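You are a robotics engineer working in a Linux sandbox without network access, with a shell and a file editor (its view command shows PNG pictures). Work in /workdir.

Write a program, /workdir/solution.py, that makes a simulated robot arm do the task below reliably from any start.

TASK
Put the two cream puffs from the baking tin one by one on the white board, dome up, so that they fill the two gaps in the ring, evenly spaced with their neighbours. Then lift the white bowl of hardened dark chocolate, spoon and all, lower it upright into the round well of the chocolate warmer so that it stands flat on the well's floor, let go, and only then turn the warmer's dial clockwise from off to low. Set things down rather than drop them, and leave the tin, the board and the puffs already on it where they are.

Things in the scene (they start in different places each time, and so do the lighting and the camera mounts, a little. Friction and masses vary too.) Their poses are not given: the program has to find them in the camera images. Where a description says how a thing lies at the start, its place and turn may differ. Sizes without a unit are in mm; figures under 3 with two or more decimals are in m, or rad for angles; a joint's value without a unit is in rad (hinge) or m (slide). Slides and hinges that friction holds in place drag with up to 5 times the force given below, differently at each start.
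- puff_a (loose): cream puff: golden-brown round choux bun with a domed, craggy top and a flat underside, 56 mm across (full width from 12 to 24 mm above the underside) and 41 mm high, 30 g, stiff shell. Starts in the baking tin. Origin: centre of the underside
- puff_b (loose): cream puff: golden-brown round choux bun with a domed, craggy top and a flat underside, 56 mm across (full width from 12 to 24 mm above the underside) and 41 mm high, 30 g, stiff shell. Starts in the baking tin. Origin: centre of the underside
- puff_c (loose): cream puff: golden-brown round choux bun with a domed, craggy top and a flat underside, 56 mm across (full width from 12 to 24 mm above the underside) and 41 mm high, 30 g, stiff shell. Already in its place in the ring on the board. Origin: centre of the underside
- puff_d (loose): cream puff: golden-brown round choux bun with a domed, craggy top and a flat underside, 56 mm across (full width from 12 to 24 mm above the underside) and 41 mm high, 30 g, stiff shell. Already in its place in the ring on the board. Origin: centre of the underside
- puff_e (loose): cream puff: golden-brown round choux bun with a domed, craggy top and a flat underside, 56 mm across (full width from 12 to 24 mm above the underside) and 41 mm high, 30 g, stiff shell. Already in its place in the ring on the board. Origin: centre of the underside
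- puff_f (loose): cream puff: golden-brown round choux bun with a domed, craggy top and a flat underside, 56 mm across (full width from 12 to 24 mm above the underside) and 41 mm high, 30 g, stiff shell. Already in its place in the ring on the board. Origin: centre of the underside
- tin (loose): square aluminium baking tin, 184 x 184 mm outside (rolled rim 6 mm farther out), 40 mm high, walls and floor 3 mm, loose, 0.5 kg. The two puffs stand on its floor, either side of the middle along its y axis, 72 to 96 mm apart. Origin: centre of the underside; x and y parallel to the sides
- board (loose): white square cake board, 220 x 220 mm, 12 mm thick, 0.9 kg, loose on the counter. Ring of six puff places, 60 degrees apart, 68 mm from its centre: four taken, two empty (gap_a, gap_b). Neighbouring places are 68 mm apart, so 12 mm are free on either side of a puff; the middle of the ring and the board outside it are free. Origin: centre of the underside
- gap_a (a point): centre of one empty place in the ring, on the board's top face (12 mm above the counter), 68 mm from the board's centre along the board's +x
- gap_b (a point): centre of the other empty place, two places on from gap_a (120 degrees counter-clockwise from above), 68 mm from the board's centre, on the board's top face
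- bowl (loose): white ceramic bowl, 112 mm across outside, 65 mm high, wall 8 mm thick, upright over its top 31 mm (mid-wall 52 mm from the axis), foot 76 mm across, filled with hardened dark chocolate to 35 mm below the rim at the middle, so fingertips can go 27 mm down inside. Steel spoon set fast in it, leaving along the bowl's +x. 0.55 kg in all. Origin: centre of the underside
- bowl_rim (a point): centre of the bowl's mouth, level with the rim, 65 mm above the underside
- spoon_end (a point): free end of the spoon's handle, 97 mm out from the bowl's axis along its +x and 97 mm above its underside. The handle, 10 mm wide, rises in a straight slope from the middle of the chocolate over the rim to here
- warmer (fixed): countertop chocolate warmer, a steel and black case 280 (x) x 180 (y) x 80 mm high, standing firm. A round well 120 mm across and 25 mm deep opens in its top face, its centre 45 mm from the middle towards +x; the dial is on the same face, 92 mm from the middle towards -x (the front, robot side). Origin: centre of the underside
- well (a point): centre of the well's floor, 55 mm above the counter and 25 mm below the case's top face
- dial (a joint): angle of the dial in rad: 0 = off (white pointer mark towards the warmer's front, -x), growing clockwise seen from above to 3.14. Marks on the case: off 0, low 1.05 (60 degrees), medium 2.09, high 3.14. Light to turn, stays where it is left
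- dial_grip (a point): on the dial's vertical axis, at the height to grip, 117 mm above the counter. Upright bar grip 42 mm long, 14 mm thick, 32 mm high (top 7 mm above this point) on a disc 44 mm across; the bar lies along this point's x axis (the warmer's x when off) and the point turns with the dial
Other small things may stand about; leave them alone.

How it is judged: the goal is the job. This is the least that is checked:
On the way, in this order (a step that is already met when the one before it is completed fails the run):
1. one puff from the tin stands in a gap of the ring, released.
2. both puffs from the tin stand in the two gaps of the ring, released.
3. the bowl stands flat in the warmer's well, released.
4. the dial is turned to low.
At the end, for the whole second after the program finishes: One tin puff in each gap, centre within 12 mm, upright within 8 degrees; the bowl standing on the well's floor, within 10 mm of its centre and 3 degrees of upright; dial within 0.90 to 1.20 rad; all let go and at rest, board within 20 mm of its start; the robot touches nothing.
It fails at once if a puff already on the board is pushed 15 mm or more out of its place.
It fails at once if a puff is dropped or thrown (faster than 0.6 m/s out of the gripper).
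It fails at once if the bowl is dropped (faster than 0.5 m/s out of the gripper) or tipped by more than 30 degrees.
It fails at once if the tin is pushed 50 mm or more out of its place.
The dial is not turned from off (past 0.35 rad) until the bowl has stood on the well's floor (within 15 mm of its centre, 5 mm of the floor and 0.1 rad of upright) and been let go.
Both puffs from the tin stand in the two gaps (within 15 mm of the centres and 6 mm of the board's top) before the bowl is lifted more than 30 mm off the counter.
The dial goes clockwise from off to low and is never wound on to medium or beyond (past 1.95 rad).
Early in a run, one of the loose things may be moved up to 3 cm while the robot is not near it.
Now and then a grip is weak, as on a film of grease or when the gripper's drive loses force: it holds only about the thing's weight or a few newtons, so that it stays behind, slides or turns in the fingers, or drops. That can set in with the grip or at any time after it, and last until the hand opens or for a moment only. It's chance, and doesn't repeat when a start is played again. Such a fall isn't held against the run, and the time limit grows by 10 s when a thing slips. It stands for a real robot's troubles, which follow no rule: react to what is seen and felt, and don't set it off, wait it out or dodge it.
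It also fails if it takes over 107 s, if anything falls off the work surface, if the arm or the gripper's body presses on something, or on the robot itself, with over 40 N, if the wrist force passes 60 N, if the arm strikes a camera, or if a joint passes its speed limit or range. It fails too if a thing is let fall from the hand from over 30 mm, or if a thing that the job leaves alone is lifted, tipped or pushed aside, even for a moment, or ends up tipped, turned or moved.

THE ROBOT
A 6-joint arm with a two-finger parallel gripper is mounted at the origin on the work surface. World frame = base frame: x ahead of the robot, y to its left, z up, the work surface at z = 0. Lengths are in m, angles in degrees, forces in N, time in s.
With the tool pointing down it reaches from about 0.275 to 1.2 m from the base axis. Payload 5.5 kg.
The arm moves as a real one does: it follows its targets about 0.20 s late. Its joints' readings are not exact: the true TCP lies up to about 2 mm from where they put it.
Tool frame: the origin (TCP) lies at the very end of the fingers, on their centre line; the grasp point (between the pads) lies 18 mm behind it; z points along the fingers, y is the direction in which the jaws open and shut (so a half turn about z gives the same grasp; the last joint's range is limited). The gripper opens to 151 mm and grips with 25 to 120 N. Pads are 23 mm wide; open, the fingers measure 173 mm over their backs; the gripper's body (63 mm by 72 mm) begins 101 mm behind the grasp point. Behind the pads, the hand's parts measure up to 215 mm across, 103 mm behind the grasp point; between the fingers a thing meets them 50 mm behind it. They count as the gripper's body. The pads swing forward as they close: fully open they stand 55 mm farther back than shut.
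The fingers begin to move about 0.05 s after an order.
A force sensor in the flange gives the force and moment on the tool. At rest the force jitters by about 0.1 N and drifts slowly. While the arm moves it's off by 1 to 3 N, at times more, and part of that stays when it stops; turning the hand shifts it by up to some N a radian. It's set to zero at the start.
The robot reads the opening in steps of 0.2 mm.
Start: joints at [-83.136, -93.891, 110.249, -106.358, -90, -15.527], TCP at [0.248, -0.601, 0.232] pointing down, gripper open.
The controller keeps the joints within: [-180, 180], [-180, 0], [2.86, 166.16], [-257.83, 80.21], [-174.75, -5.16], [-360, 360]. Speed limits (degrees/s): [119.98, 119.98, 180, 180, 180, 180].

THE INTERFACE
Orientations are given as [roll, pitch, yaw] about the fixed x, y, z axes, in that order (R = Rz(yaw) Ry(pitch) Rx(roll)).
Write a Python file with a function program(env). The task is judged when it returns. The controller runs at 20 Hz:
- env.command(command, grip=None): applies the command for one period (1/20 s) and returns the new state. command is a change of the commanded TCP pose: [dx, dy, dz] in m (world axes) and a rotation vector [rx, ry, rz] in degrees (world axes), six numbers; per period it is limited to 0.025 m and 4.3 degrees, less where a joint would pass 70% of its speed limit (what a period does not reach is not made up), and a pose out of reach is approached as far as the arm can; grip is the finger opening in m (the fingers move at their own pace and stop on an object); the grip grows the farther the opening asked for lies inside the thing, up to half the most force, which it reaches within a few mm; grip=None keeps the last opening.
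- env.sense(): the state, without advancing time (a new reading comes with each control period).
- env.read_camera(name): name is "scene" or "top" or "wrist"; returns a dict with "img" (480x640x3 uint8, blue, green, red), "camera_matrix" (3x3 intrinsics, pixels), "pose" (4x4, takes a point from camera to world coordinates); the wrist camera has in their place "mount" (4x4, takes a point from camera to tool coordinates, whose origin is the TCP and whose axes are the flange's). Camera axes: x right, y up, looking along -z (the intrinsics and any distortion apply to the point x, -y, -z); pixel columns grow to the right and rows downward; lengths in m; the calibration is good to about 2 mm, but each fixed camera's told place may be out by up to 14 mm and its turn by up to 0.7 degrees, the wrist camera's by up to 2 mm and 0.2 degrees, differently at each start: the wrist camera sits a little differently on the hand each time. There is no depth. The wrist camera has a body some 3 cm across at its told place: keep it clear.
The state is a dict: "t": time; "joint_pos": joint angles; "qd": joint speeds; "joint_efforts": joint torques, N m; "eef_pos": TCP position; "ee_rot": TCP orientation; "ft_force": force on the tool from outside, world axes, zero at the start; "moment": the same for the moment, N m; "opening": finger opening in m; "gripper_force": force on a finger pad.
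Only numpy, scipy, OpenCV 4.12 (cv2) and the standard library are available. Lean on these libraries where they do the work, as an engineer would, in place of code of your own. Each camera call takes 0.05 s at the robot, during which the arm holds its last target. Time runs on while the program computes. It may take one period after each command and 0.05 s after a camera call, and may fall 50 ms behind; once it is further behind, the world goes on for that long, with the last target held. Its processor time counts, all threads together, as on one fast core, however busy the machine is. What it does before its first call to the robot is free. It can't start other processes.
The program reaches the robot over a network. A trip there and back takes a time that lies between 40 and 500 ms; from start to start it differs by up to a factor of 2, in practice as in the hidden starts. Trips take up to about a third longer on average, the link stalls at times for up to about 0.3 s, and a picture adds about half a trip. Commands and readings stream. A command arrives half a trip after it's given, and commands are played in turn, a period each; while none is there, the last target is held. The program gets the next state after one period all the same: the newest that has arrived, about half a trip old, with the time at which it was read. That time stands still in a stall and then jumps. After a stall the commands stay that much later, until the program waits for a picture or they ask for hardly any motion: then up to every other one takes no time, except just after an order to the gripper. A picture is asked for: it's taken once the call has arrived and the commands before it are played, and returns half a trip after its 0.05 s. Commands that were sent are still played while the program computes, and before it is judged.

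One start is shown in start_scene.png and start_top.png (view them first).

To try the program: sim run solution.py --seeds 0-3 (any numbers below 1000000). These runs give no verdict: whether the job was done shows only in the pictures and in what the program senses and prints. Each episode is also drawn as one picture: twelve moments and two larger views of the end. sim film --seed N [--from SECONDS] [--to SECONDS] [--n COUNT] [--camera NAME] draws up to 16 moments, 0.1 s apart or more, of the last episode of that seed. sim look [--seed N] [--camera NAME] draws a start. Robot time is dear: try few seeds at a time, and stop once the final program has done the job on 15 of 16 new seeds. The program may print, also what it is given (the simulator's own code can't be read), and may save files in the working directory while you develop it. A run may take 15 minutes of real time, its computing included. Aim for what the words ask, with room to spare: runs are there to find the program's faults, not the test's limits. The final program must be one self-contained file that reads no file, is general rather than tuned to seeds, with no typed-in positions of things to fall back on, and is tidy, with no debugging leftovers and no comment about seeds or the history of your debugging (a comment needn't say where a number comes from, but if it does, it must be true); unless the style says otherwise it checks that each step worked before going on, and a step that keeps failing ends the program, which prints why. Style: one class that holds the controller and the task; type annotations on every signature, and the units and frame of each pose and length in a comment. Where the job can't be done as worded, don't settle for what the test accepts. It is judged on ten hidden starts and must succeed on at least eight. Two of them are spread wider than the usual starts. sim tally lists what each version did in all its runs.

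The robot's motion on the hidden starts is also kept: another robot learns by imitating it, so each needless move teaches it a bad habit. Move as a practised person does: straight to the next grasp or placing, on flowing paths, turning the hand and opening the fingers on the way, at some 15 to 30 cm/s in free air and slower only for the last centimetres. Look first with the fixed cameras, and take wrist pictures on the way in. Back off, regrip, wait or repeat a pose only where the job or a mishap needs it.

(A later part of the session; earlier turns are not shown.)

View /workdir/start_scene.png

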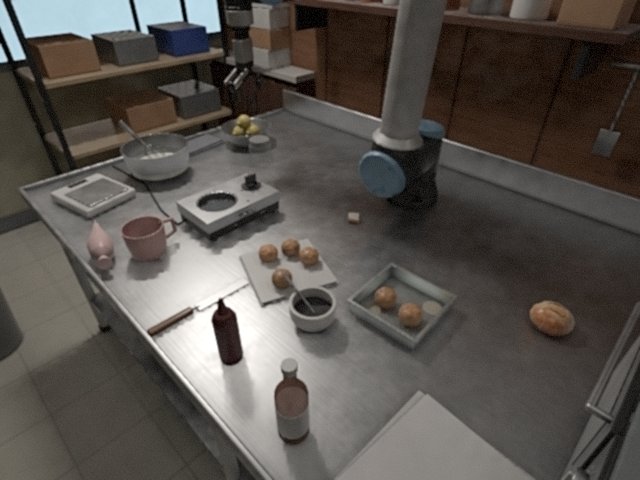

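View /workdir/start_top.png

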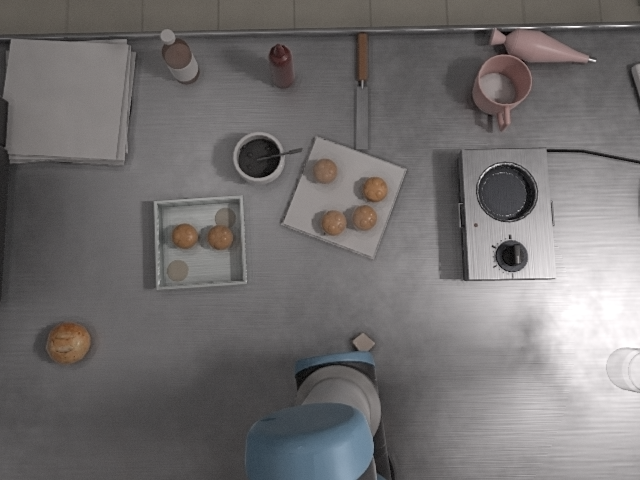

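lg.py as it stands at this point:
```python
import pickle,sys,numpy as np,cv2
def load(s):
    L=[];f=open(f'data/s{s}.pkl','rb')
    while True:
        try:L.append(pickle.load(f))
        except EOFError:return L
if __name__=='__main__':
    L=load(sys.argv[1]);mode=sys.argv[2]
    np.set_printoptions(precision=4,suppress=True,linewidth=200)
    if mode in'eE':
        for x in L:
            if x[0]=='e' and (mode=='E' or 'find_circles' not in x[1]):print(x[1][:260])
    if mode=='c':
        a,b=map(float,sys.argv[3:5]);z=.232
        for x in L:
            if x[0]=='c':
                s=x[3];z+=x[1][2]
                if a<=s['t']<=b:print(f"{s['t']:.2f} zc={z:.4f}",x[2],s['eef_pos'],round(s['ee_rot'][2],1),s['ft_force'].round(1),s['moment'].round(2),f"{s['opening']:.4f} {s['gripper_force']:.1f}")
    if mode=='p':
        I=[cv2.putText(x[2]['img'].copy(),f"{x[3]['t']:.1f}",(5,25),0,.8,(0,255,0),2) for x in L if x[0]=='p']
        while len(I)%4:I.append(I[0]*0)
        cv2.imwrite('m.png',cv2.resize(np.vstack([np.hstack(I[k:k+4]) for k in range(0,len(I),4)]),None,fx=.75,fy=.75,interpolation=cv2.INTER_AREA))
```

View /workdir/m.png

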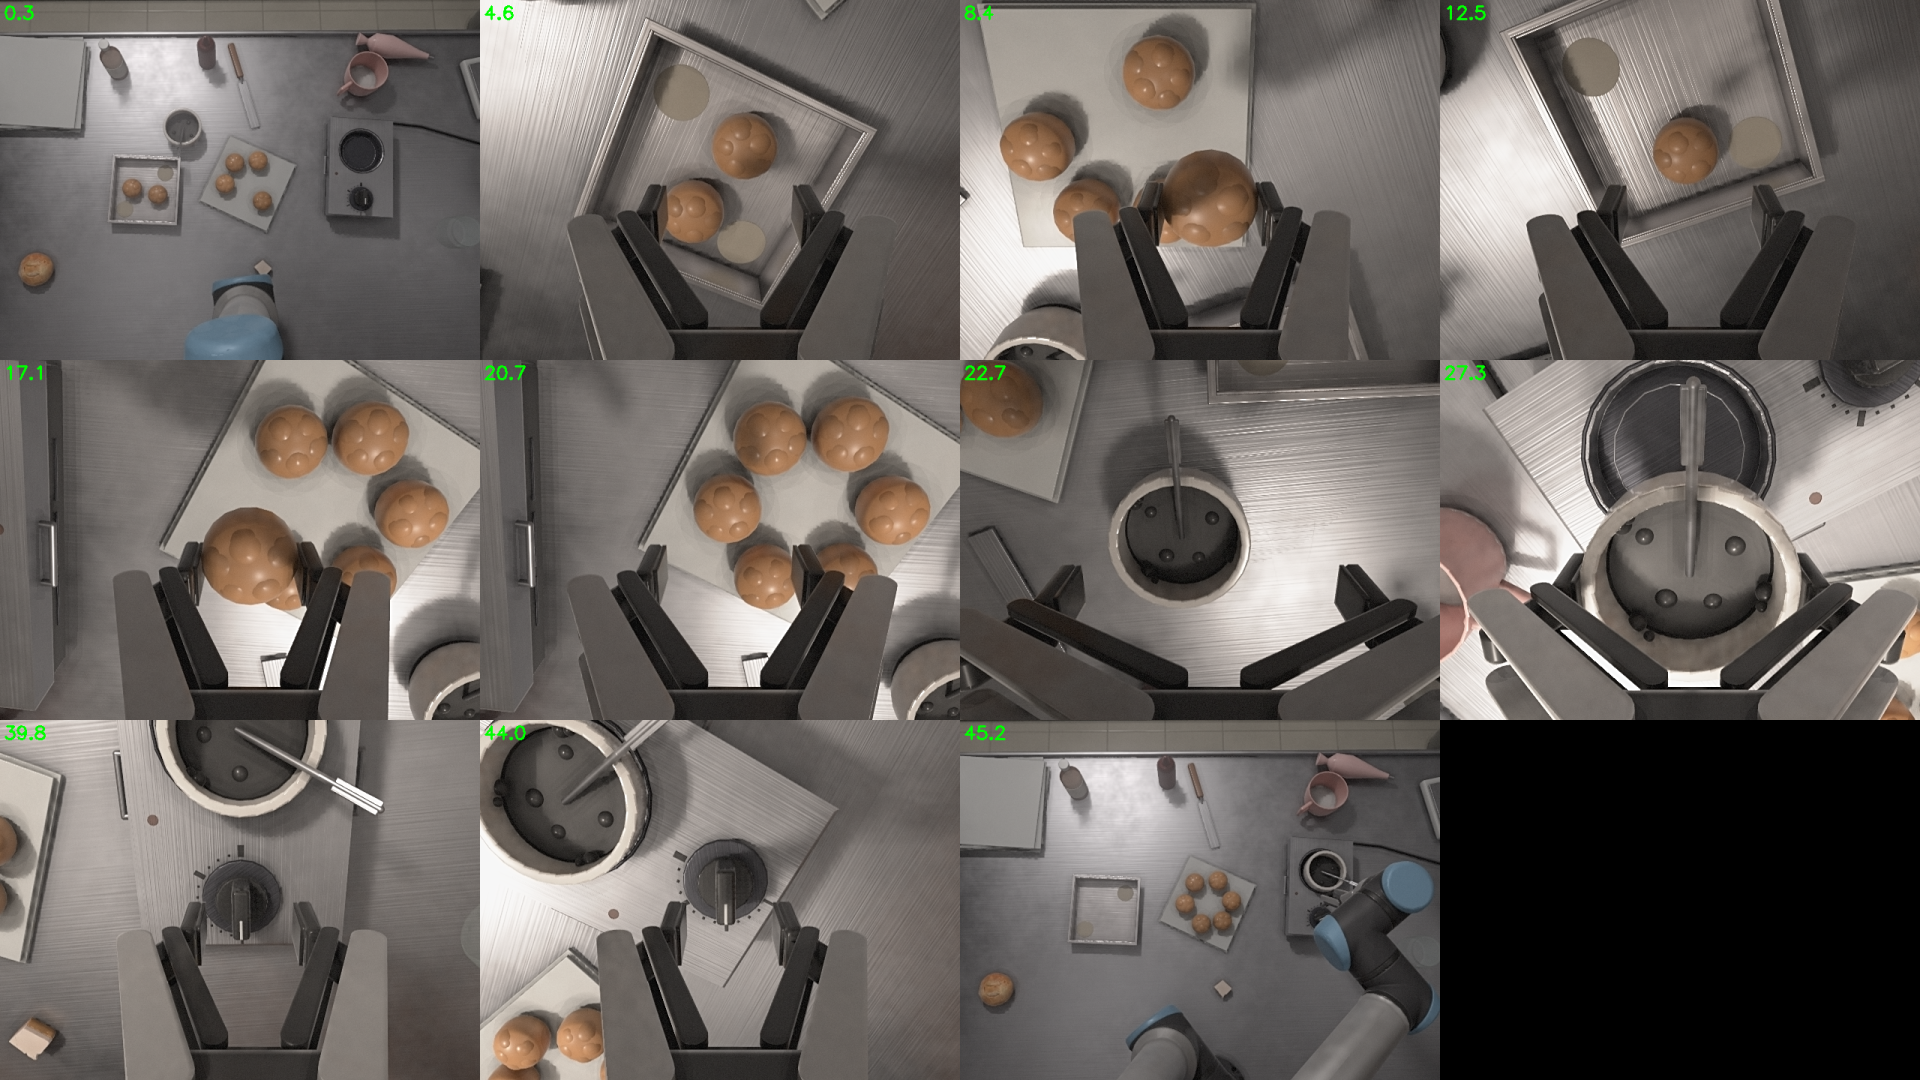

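```bash
cd /workdir; python3 lg.py 21 c 5.3 6.8; echo; python3 lg.py 21 c 9.1 10.6; echo; python3 lg.py 21 c 16.3 17.6;echo; python3 lg.py 21 c 23.7 25;echo; python3 lg.py 21 c 40.6 43.6
```

```text
5.33 zc=0.0135 None [0.4984 0.2692 0.0951] -67.6 [ 0.2 -0.   1. ] [ 0.01  0.01 -0.  ] 0.0741 0.0
5.38 zc=0.0105 None [0.4966 0.268  0.0853] -67.6 [0.4 0.2 2.5] [ 0.01  0.05 -0.01] 0.0741 0.0
5.42 zc=0.0079 None [0.4949 0.267  0.0742] -67.6 [0.3 1.  2.4] [ 0.    0.06 -0.01] 0.0741 0.0
5.46 zc=0.0069 None [0.4941 0.2664 0.0666] -67.6 [0.4 1.7 1.3] [-0.02  0.05 -0.01] 0.0741 0.0
5.51 zc=0.0069 None [0.493  0.2658 0.0555] -67.6 [-0.7  1.2 -0.4] [-0.01  0.04 -0.01] 0.0741 0.0
5.59 zc=0.0069 None [0.4918 0.2652 0.0392] -67.6 [ 0.1 -0.  -0.8] [ 0.01  0.02 -0.01] 0.0741 0.0
5.64 zc=0.0069 0.054 [0.4914 0.265  0.0312] -67.6 [ 0.5  0.8 -0.7] [0.02 0.01 0.  ] 0.0741 0.0
5.66 zc=0.0069 None [0.4913 0.265  0.0289] -67.6 [ 0.7  1.2 -0.2] [-0.    0.02 -0.01] 0.0741 0.0
5.71 zc=0.0069 None [0.491  0.2649 0.023 ] -67.6 [ 0.7  0.3 -1.1] [ 0.02 -0.02 -0.  ] 0.0741 0.0
5.79 zc=0.0069 None [0.4908 0.2648 0.0161] -67.6 [ 1.  -0.8 -0.4] [ 0.03 -0.01  0.  ] 0.0741 0.0
5.83 zc=0.0069 None [0.4908 0.2648 0.0136] -67.6 [ 0.9 -0.4 -0.3] [ 0.02 -0.01 -0.  ] 0.0741 0.0
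5.87 zc=0.0069 None [0.4907 0.2648 0.0119] -67.6 [ 0.6 -0.3 -0.2] [0.01 0.   0.  ] 0.0741 0.0
5.92 zc=0.0069 None [0.4907 0.2647 0.01  ] -67.6 [ 0.   0.1 -0.5] [ 0.02  0.01 -0.  ] 0.0702 0.0
5.98 zc=0.0069 None [0.4907 0.2647 0.0085] -67.6 [-0.  -0.1 -0.2] [ 0.03 -0.01  0.  ] 0.0598 0.0
6.03 zc=0.0069 None [0.4908 0.2648 0.0081] -67.6 [-4.4 -1.2 23.3] [-0.53  1.83 -0.02] 0.0550 20.9
6.08 zc=0.0079 None [0.4916 0.2649 0.0083] -67.6 [-2.7 -0.6 17.4] [-0.36  1.34 -0.03] 0.0547 24.8
6.15 zc=0.0108 None [0.4919 0.2649 0.0082] -67.6 [-3.5 -0.8 20.6] [-0.42  1.6  -0.02] 0.0547 25.0
6.20 zc=0.0157 None [0.492  0.265  0.0082] -67.6 [-3.8 -0.8 21.2] [-0.45  1.67 -0.  ] 0.0547 25.1
6.23 zc=0.0225 None [0.4921 0.265  0.0082] -67.6 [-3.7 -1.  21.8] [-0.47  1.7  -0.01] 0.0547 25.1
6.28 zc=0.0312 None [0.4921 0.265  0.0082] -67.6 [-3.9 -1.1 22.1] [-0.49  1.8  -0.  ] 0.0547 25.1
6.34 zc=0.0419 None [0.4921 0.265  0.0082] -67.6 [-4.7 -1.3 23.2] [-0.54  2.01 -0.03] 0.0547 25.2
6.40 zc=0.0546 None [0.4921 0.265  0.0082] -67.6 [-4.3 -1.2 22.3] [-0.51  1.9  -0.02] 0.0547 25.2
6.45 zc=0.0690 None [0.492  0.265  0.0083] -67.6 [-0.2 -0.2 12.2] [-0.04  0.13  0.  ] 0.0547 24.6
6.49 zc=0.0831 None [0.4918 0.2649 0.0086] -67.6 [ 0.3 -0.3 -0.1] [ 0.03 -0.11  0.  ] 0.0547 24.8
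6.54 zc=0.0948 None [0.4909 0.2648 0.0096] -67.6 [ 0.4 -0.2 -1.7] [ 0.    0.07 -0.01] 0.0547 24.9
6.58 zc=0.1041 None [0.4906 0.2647 0.0116] -67.6 [ 0.7  1.2 -2.3] [-0.01  0.03 -0.  ] 0.0547 25.0
6.63 zc=0.1111 None [0.4905 0.2647 0.0156] -67.6 [ 0.3  0.4 -2.6] [-0.    0.01 -0.01] 0.0547 25.0
6.69 zc=0.1163 None [0.4905 0.2647 0.0225] -67.6 [-0.3 -0.5 -1.3] [0.03 0.01 0.  ] 0.0547 25.0
6.74 zc=0.1192 None [0.4906 0.2647 0.0303] -67.6 [-0.5 -0.1 -1.8] [ 0.02 -0.01 -0.01] 0.0547 25.0
6.80 zc=0.1200 None [0.4908 0.2647 0.0418] -67.6 [ 0.  -0.1 -1.5] [ 0.04  0.01 -0.  ] 0.0547 25.0

9.11 zc=0.0201 None [0.4618 0.0273 0.1012] -115.6 [ 0.9 -1.6  0.9] [ 0.04 -0.02 -0.07] 0.0547 25.0
9.16 zc=0.0191 None [0.462  0.0265 0.0927] -115.6 [ 1.8 -0.9  1.6] [ 0.03  0.   -0.08] 0.0547 25.0
9.18 zc=0.0182 None [0.462  0.0262 0.0895] -115.6 [ 1.5 -0.   1.2] [ 0.02 -0.   -0.06] 0.0547 25.0
9.22 zc=0.0172 None [0.4621 0.0256 0.0791] -115.6 [ 0.8 -0.3  0.2] [ 0.02 -0.02 -0.06] 0.0547 25.0
9.31 zc=0.0162 None [0.4619 0.025  0.0613] -115.6 [ 1.2 -1.7  0. ] [ 0.04 -0.   -0.07] 0.0547 25.0
9.37 zc=0.0157 None [0.4617 0.0248 0.0499] -115.6 [ 0.  -0.7 -1.1] [ 0.04 -0.03 -0.04] 0.0547 25.0
9.42 zc=0.0152 None [0.4615 0.0248 0.0415] -115.6 [ 0.7 -1.6 -2. ] [ 0.04 -0.01 -0.05] 0.0547 25.0
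9.47 zc=0.0152 None [0.4613 0.0248 0.0336] -115.6 [ 1.  -1.3 -0.4] [ 0.05 -0.02 -0.07] 0.0547 25.0
9.53 zc=0.0152 None [0.4612 0.0248 0.0287] -115.6 [ 1.1 -0.9 -0.9] [ 0.03 -0.04 -0.04] 0.0547 25.0
9.53 zc=0.0152 None [0.4612 0.0248 0.028 ] -115.6 [ 1.3 -1.3 -1. ] [ 0.04 -0.02 -0.05] 0.0547 25.0
9.58 zc=0.0152 None [0.4611 0.0248 0.0245] -115.6 [ 0.3 -1.3 -0.6] [ 0.05 -0.02 -0.05] 0.0547 25.0
9.67 zc=0.0152 None [0.4611 0.0248 0.0207] -115.6 [ 0.9 -1.2  0.1] [ 0.04 -0.01 -0.03] 0.0547 25.0
9.72 zc=0.0152 None [0.4611 0.0248 0.0191] -115.6 [ 0.6 -1.1 -0. ] [ 0.04 -0.01 -0.04] 0.0547 25.0
9.74 zc=0.0152 None [0.4611 0.0247 0.0185] -115.6 [ 0.6 -0.6 -0.2] [ 0.05  0.01 -0.04] 0.0547 25.0
9.79 zc=0.0152 None [0.4611 0.0247 0.0173] -115.6 [-0.7 -0.9  2.8] [-0.    0.27 -0.03] 0.0547 25.4
9.83 zc=0.0152 None [0.4615 0.0246 0.0171] -115.6 [-4.2  0.1 21.8] [ 0.69  2.15 -0.07] 0.0547 26.6
9.83 zc=0.0152 0.067 [0.4615 0.0246 0.0171] -115.6 [-4.2  0.1 21.8] [ 0.69  2.15 -0.07] 0.0547 26.6
9.83 zc=0.0152 None [0.4615 0.0246 0.0171] -115.6 [-4.2  0.1 21.8] [ 0.69  2.15 -0.07] 0.0547 26.6
9.83 zc=0.0152 None [0.4615 0.0246 0.0171] -115.6 [-4.2  0.1 21.8] [ 0.69  2.15 -0.07] 0.0547 26.6
9.83 zc=0.0162 None [0.4615 0.0246 0.0171] -115.6 [-4.2  0.1 21.8] [ 0.69  2.15 -0.07] 0.0547 26.6
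10.12 zc=0.0191 None [0.4629 0.0241 0.0169] -115.6 [-6.9  1.3 34.5] [ 1.08  3.42 -0.07] 0.0547 27.5
10.17 zc=0.0240 None [0.4629 0.0241 0.0169] -115.6 [-7.3  1.4 35.1] [ 1.12  3.59 -0.07] 0.0547 27.6
10.21 zc=0.0308 None [0.463  0.0241 0.0169] -115.6 [-7.   1.3 35.1] [ 1.1   3.52 -0.06] 0.0547 27.6
10.26 zc=0.0396 None [0.463  0.0241 0.0169] -115.6 [-7.4  1.6 35.6] [ 1.14  3.63 -0.07] 0.0547 27.6
10.31 zc=0.0503 None [0.463  0.0241 0.0168] -115.6 [ 2.9 -1.9  2.7] [-0.11 -0.39 -0.04] 0.0561 0.1
10.36 zc=0.0630 None [0.4619 0.0245 0.0159] -115.6 [-0.1 -0.8  0.1] [ 0.06  0.11 -0.05] 0.0637 0.0
10.42 zc=0.0772 None [0.4613 0.0247 0.0154] -115.6 [ 0.5 -1.2  0.3] [ 0.05  0.02 -0.06] 0.0669 0.0
10.46 zc=0.0899 None [0.4612 0.0247 0.0153] -115.6 [ 0.5 -1.4 -0.1] [ 0.04  0.   -0.04] 0.0669 0.0
10.48 zc=0.1000 None [0.4612 0.0247 0.0153] -115.6 [ 0.4 -1.6  0.1] [ 0.05  0.01 -0.07] 0.0669 0.0
10.53 zc=0.1079 None [0.4611 0.0247 0.0156] -115.6 [ 0.7 -1.7 -0.3] [ 0.05  0.01 -0.07] 0.0669 0.0
10.57 zc=0.1139 None [0.4611 0.0248 0.0164] -115.6 [ 0.8 -1.2 -0.9] [ 0.04  0.01 -0.07] 0.0669 0.0

16.32 zc=0.1200 None [0.5238 0.0481 0.12  ] -152.9 [ 1.4 -2.8 -1.4] [ 0.07  0.   -0.1 ] 0.0547 25.3
16.38 zc=0.1200 None [0.5243 0.036  0.12  ] -155.2 [ 0.2 -2.6 -0.2] [ 0.05 -0.03 -0.1 ] 0.0547 25.3
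16.41 zc=0.1200 None [0.5247 0.0279 0.12  ] -156.7 [ 0.1 -2.5 -0.3] [ 0.06 -0.02 -0.06] 0.0547 25.3
16.46 zc=0.1200 None [0.5252 0.0159 0.12  ] -159.0 [-0.4 -2.4 -1.1] [ 0.06 -0.03 -0.07] 0.0547 25.3
16.52 zc=0.1200 None [ 0.5259 -0.0002  0.12  ] -162.0 [ 0.7 -2.3 -0.7] [ 0.03 -0.02 -0.07] 0.0547 25.3
16.57 zc=0.1200 None [ 0.5263 -0.0101  0.12  ] -163.9 [-0.9 -3.4 -0.8] [ 0.01 -0.02 -0.1 ] 0.0547 25.3
16.62 zc=0.1200 None [ 0.5268 -0.0215  0.12  ] -166.1 [-0.4 -3.5 -0. ] [-0.05 -0.04 -0.09] 0.0547 25.3
16.68 zc=0.1200 None [ 0.5273 -0.0337  0.12  ] -168.4 [-0.  -3.  -0.1] [-0.11 -0.02 -0.08] 0.0547 25.3
16.73 zc=0.1200 None [ 0.5276 -0.0429  0.12  ] -170.1 [-0.8 -4.2 -0.2] [-0.12 -0.04 -0.08] 0.0547 25.3
17.19 zc=0.1190 None [ 0.5283 -0.0716  0.12  ] -175.5 [-0.6 -2.6  0.4] [ 0.03 -0.04 -0.09] 0.0547 25.3
17.24 zc=0.1162 None [ 0.5283 -0.0718  0.12  ] -175.6 [-0.8 -2.6  0.2] [ 0.05 -0.05 -0.1 ] 0.0547 25.3
17.29 zc=0.1115 None [ 0.5283 -0.0719  0.12  ] -175.6 [-1.  -2.3  0.1] [ 0.05 -0.04 -0.1 ] 0.0547 25.3
17.33 zc=0.1049 None [ 0.5283 -0.0719  0.12  ] -175.6 [-0.8 -2.8  0.1] [ 0.05 -0.04 -0.1 ] 0.0547 25.3
17.38 zc=0.0964 None [ 0.5283 -0.072   0.12  ] -175.6 [-0.9 -2.8 -0.1] [ 0.05 -0.03 -0.09] 0.0547 25.3
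17.46 zc=0.0859 None [ 0.5283 -0.072   0.12  ] -175.6 [-1.  -2.5 -0.2] [ 0.05 -0.03 -0.09] 0.0547 25.3
17.50 zc=0.0737 None [ 0.5283 -0.072   0.1199] -175.6 [-0.6 -2.4 -0. ] [ 0.04 -0.03 -0.09] 0.0547 25.3
17.55 zc=0.0621 None [ 0.5284 -0.072   0.1196] -175.6 [-1.  -2.5  0.2] [ 0.06 -0.03 -0.1 ] 0.0547 25.3

23.75 zc=0.0151 0.109 [0.7002 0.1675 0.0463] 175.4 [-1.5 -3.4 -1. ] [ 0.05 -0.07 -0.1 ] 0.1341 0.0
23.80 zc=0.0151 None [0.7003 0.1672 0.0386] 175.4 [-0.6 -2.7 -1.1] [ 0.06 -0.06 -0.1 ] 0.1341 0.0
23.85 zc=0.0151 None [0.7003 0.167  0.0323] 175.4 [-1.3 -2.4 -0.8] [ 0.04 -0.05 -0.11] 0.1341 0.0
23.89 zc=0.0151 None [0.7003 0.1669 0.0279] 175.4 [-1.3 -3.3 -1. ] [ 0.06 -0.04 -0.11] 0.1341 0.0
23.94 zc=0.0151 None [0.7003 0.1668 0.0237] 175.4 [-0.6 -3.1 -0.8] [ 0.08 -0.05 -0.09] 0.1341 0.0
23.98 zc=0.0151 None [0.7003 0.1667 0.0215] 175.4 [-1.3 -3.1 -0.3] [ 0.08 -0.05 -0.11] 0.1341 0.0
24.00 zc=0.0151 None [0.7003 0.1667 0.0202] 175.4 [-1.1 -2.8 -0.4] [ 0.06 -0.06 -0.13] 0.1334 0.0
24.05 zc=0.0151 None [0.7003 0.1667 0.0182] 175.4 [-1.1 -3.  -0.7] [ 0.08 -0.07 -0.11] 0.1265 0.0
24.14 zc=0.0151 None [0.7005 0.1666 0.0164] 175.4 [-0.6 -6.  -0.1] [-0.65 -0.08 -0.1 ] 0.1118 0.2
24.17 zc=0.0151 None [0.7006 0.1667 0.0162] 175.4 [-9.4 -1.6 27.4] [ 0.12  2.8  -0.09] 0.1097 19.9
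24.18 zc=0.0161 None [0.7008 0.1667 0.0163] 175.4 [-1.2 -2.6  8.7] [ 0.05  0.28 -0.1 ] 0.1095 30.9
24.23 zc=0.0190 None [0.7011 0.1667 0.0163] 175.4 [-3.8 -2.7 12.6] [ 0.05  1.14 -0.11] 0.1095 32.0
24.34 zc=0.0239 None [0.7014 0.1667 0.0162] 175.4 [-4.6 -2.4 15. ] [ 0.01  1.48 -0.1 ] 0.1095 32.0
24.35 zc=0.0308 None [0.7014 0.1667 0.0163] 175.4 [-4.7 -2.5 15.1] [ 0.02  1.46 -0.11] 0.1095 32.0
24.38 zc=0.0396 None [0.7014 0.1667 0.0162] 175.4 [-4.7 -2.4 15.3] [ 0.01  1.5  -0.1 ] 0.1095 32.0
24.43 zc=0.0504 None [0.7015 0.1667 0.0162] 175.4 [-5.  -2.5 15.6] [ 0.    1.51 -0.12] 0.1095 32.0
24.50 zc=0.0631 None [0.7015 0.1667 0.0162] 175.4 [-4.8 -2.4 15.6] [ 0.01  1.54 -0.1 ] 0.1095 32.0
24.60 zc=0.0776 None [0.7015 0.1667 0.0163] 175.4 [ 1.  -2.3  4.8] [ 0.17 -0.63 -0.1 ] 0.1095 32.5
24.65 zc=0.0911 None [0.7009 0.1667 0.0166] 175.4 [-0.7 -3.  -6.1] [ 0.07 -0.19 -0.12] 0.1095 34.7
24.70 zc=0.1023 None [0.7001 0.1667 0.0176] 175.4 [-1.2 -2.4 -7. ] [ 0.08  0.05 -0.1 ] 0.1095 35.0
24.73 zc=0.1110 None [0.6998 0.1667 0.0193] 175.4 [-2.  -3.2 -7.6] [ 0.09  0.   -0.13] 0.1095 35.0
24.78 zc=0.1176 None [0.6997 0.1667 0.0233] 175.4 [-1.4 -3.8 -7.5] [ 0.09 -0.04 -0.1 ] 0.1095 35.0
24.81 zc=0.1222 None [0.6997 0.1667 0.026 ] 175.4 [-1.  -3.  -7.9] [ 0.08 -0.04 -0.11] 0.1095 35.0
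24.84 zc=0.1247 None [0.6997 0.1667 0.0302] 175.4 [-0.5 -2.6 -7.3] [ 0.07 -0.05 -0.1 ] 0.1095 35.0
24.89 zc=0.1251 None [0.6997 0.1667 0.0381] 175.4 [-1.5 -2.3 -7. ] [ 0.09 -0.06 -0.1 ] 0.1095 35.0
24.98 zc=0.1251 None [0.7    0.1664 0.0571] 175.4 [-1.2 -2.6 -5.8] [ 0.22 -0.06 -0.12] 0.1095 35.0

40.60 zc=0.1020 None [ 0.4708 -0.3164  0.151 ] -5.1 [-2.3  1.5  1.7] [0.03 0.03 0.02] 0.0520 0.0
40.65 zc=0.1020 None [ 0.4683 -0.3157  0.1436] -5.4 [-1.8  0.9  1.1] [0.02 0.06 0.02] 0.0520 0.0
40.70 zc=0.1020 None [ 0.4663 -0.3152  0.1358] -5.6 [-1.2  0.2 -0.1] [ 0.03  0.07 -0.  ] 0.0520 0.0
40.76 zc=0.1020 0.0125 [ 0.4648 -0.3147  0.1274] -5.8 [-2.1  0.9 -0.8] [0.   0.03 0.02] 0.0520 0.0
40.81 zc=0.1020 None [ 0.464  -0.3144  0.1213] -5.9 [-2.6  0.5 -0.4] [-0.    0.01  0.02] 0.0520 0.0
40.83 zc=0.1020 None [ 0.4637 -0.3143  0.1186] -5.9 [-2.1  0.4  0. ] [0.01 0.02 0.02] 0.0520 0.0
40.88 zc=0.1020 None [ 0.4634 -0.3142  0.1141] -5.9 [-1.4  0.9 -0.1] [-0.02 -0.02  0.01] 0.0520 0.0
40.95 zc=0.1020 None [ 0.4631 -0.3141  0.1091] -6.0 [-1.8  0.7 -0.5] [-0.01 -0.03  0.01] 0.0520 0.0
41.00 zc=0.1020 None [ 0.4629 -0.314   0.1065] -6.0 [-1.4  1.3 -0.5] [ 0.01 -0.01  0.02] 0.0515 0.0
41.06 zc=0.1020 None [ 0.4628 -0.314   0.1045] -6.0 [-1.4  1.4 -0. ] [ 0.   -0.02  0.02] 0.0430 0.0
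41.11 zc=0.1020 None [ 0.4628 -0.314   0.1035] -6.0 [-1.3  1.1  0.3] [-0.   -0.03  0.  ] 0.0350 0.0
41.16 zc=0.1020 None [ 0.4628 -0.314   0.1029] -6.0 [-1.8  1.2  0.3] [-0.02 -0.04  0.  ] 0.0271 0.0
41.20 zc=0.1020 None [ 0.4628 -0.314   0.1026] -6.0 [-1.3  1.2  0.4] [-0.01 -0.03  0.01] 0.0205 0.0
41.23 zc=0.1020 None [ 0.4629 -0.3139  0.1025] -6.0 [-1.1 18.1 16.8] [ 7.02 -0.45  0.18] 0.0166 9.2
41.27 zc=0.1020 None [ 0.4633 -0.3128  0.1024] -6.0 [-4.6 22.7 26.5] [ 8.64  1.26 -0.03] 0.0131 19.5
41.34 zc=0.1020 None [ 0.4633 -0.3129  0.1024] -6.0 [-4.2 22.8 24.4] [ 8.7   1.   -0.06] 0.0131 20.4
41.38 zc=0.1020 None [ 0.4633 -0.3129  0.1024] -6.0 [-4.4 23.3 24.7] [ 8.77  1.12 -0.06] 0.0131 20.4
41.38 zc=0.1020 None [ 0.4633 -0.3129  0.1024] -6.0 [-4.4 23.3 24.7] [ 8.77  1.12 -0.06] 0.0131 20.4
41.43 zc=0.1020 None [ 0.4633 -0.3129  0.1024] -6.0 [-4.6 23.2 25.3] [ 8.82  1.2  -0.06] 0.0131 20.5
41.56 zc=0.1020 None [ 0.4633 -0.3129  0.1024] -6.0 [-4.5 23.5 25.8] [ 8.92  1.3  -0.06] 0.0131 20.5
41.58 zc=0.1020 None [ 0.4633 -0.3129  0.1024] -6.0 [-4.7 23.3 25.6] [ 8.92  1.3  -0.05] 0.0131 20.5
41.62 zc=0.1020 None [ 0.4633 -0.3129  0.1024] -6.0 [-4.6 23.4 25.8] [ 8.94  1.33 -0.02] 0.0131 20.6
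41.71 zc=0.1020 None [ 0.4633 -0.3129  0.1024] -6.3 [-5.1 23.5 25.9] [8.92 1.37 0.16] 0.0131 20.6
41.76 zc=0.1020 None [ 0.4633 -0.3129  0.1024] -6.7 [-5.5 23.7 26.1] [8.99 1.39 0.17] 0.0131 20.6
41.77 zc=0.1020 None [ 0.4633 -0.3129  0.1024] -7.0 [-5.5 23.7 25.7] [9.01 1.4  0.16] 0.0131 20.6
41.83 zc=0.1020 None [ 0.4633 -0.3129  0.1024] -7.9 [-4.7 23.3 26.3] [9.11 1.43 0.17] 0.0131 20.6
41.91 zc=0.1020 None [ 0.4633 -0.3128  0.1024] -10.4 [-5.1 24.4 26.9] [9.36 1.5  0.16] 0.0131 20.7
41.96 zc=0.1020 None [ 0.4633 -0.3128  0.1024] -12.6 [-4.8 24.9 27.6] [9.54 1.55 0.17] 0.0131 20.7
42.01 zc=0.1020 None [ 0.4633 -0.3128  0.1024] -15.2 [-4.3 24.9 27.9] [9.76 1.6  0.16] 0.0131 20.8
42.06 zc=0.1020 None [ 0.4633 -0.3127  0.1024] -18.2 [-5.  25.1 28.2] [10.    1.61  0.16] 0.0131 20.9
42.11 zc=0.1020 None [ 0.4633 -0.3127  0.1024] -21.5 [-5.  26.3 28.4] [10.25  1.62  0.17] 0.0131 20.9
42.13 zc=0.1020 None [ 0.4633 -0.3127  0.1024] -23.3 [-4.8 27.5 28.4] [10.37  1.59  0.16] 0.0131 21.0
42.18 zc=0.1020 None [ 0.4633 -0.3126  0.1024] -26.9 [-4.2 28.2 29. ] [10.42  1.44  0.14] 0.0131 20.9
42.26 zc=0.1020 None [ 0.4634 -0.3126  0.1024] -32.5 [-3.6 26.6 28.6] [10.34  1.12  0.14] 0.0131 20.8
42.31 zc=0.1020 None [ 0.4634 -0.3125  0.1024] -36.3 [-2.4 27.4 27.5] [10.57  0.82  0.14] 0.0131 20.8
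42.36 zc=0.1020 None [ 0.4635 -0.3125  0.1023] -40.1 [-1.6 27.7 26.6] [10.64  0.58  0.14] 0.0131 20.8
42.41 zc=0.1020 None [ 0.4635 -0.3125  0.1023] -43.9 [-1.9 28.3 26.3] [10.7   0.33  0.13] 0.0131 20.7
42.46 zc=0.1020 None [ 0.4635 -0.3124  0.1023] -47.5 [-0.6 28.3 26.7] [10.72  0.08  0.12] 0.0131 20.7
42.50 zc=0.1020 None [ 0.4635 -0.3124  0.1023] -50.3 [ 0.  28.  25.1] [10.72 -0.11  0.13] 0.0131 20.7
42.55 zc=0.1020 None [ 0.4636 -0.3124  0.1023] -53.3 [ 0.1 28.  25. ] [10.71 -0.32  0.12] 0.0131 20.6
42.59 zc=0.1020 None [ 0.4636 -0.3124  0.1023] -55.5 [ 0.5 27.8 24.8] [10.7  -0.47  0.11] 0.0131 20.6
42.61 zc=0.1020 None [ 0.4636 -0.3124  0.1023] -56.3 [ 1.  27.4 24.7] [10.71 -0.53  0.13] 0.0131 20.6
42.66 zc=0.1020 None [ 0.4636 -0.3123  0.1023] -58.5 [ 1.9 27.2 23.9] [10.68 -0.65  0.09] 0.0131 20.6
42.76 zc=0.1020 0.052 [ 0.4637 -0.3123  0.1023] -61.7 [ 1.9 27.9 24.3] [10.71 -0.83  0.12] 0.0131 20.6
42.77 zc=0.1020 None [ 0.4637 -0.3123  0.1023] -62.1 [ 2.3 27.9 24.2] [10.71 -0.83  0.12] 0.0131 20.6
42.82 zc=0.1020 None [ 0.4637 -0.3123  0.1023] -62.9 [ 2.4 27.6 24.2] [10.75 -0.86  0.11] 0.0131 20.6
42.87 zc=0.1029 None [ 0.4637 -0.3123  0.1023] -63.7 [ 2.7 27.6 24.2] [10.77 -0.87  0.1 ] 0.0131 20.6
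42.96 zc=0.1058 None [ 0.4637 -0.3123  0.1023] -64.4 [ 2.4 27.6 24. ] [10.79 -0.92  0.12] 0.0131 20.6
43.01 zc=0.1106 None [ 0.4637 -0.3123  0.1023] -64.7 [ 7.4 21.5  6.4] [ 7.92 -2.76  0.11] 0.0138 8.5
43.05 zc=0.1173 None [ 0.4632 -0.3131  0.1021] -64.8 [ 0.1 -0.4  0.4] [-0.07  0.04 -0.01] 0.0196 0.0
43.08 zc=0.1260 None [ 0.463  -0.3136  0.1021] -64.9 [-0.1 -0.8  0.1] [-0.09  0.04 -0.  ] 0.0235 0.0
43.12 zc=0.1360 None [ 0.4629 -0.3139  0.1021] -64.9 [ 0.3 -0.1 -0. ] [-0.    0.    0.01] 0.0315 0.0
43.14 zc=0.1446 None [ 0.4629 -0.314   0.102 ] -65.0 [0.4 0.  0. ] [-0.01  0.01 -0.  ] 0.0340 0.0
43.18 zc=0.1514 None [ 0.4629 -0.314   0.102 ] -65.0 [ 0.2 -0.   0.1] [0.01 0.   0.  ] 0.0407 0.0
43.23 zc=0.1562 None [ 0.4628 -0.314   0.102 ] -65.0 [0.2 0.1 0.3] [-0.   -0.01 -0.  ] 0.0488 0.0
43.34 zc=0.1590 None [ 0.4627 -0.3139  0.1033] -65.1 [ 0.5  0.1 -0.7] [ 0.    0.   -0.02] 0.0520 0.0
43.39 zc=0.1600 None [ 0.4627 -0.3139  0.1055] -65.1 [ 0.3  0.2 -1.2] [-0.02  0.02 -0.01] 0.0520 0.0
43.43 zc=0.1600 None [ 0.4627 -0.3138  0.1083] -65.1 [ 0.4  0.2 -1.1] [-0.   -0.01 -0.02] 0.0520 0.0
43.48 zc=0.1600 None [ 0.4627 -0.3138  0.1131] -65.1 [ 1.3  0.5 -1.2] [-0.03  0.01 -0.02] 0.0520 0.0
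43.52 zc=0.1600 None [ 0.4627 -0.3139  0.1184] -65.1 [-0.1  0.1 -0.9] [-0.02 -0.01  0.01] 0.0520 0.0
43.58 zc=0.1600 None [ 0.4628 -0.314   0.1256] -65.1 [-0.5  0.4 -0.2] [-0.02  0.   -0.  ] 0.0520 0.0
```

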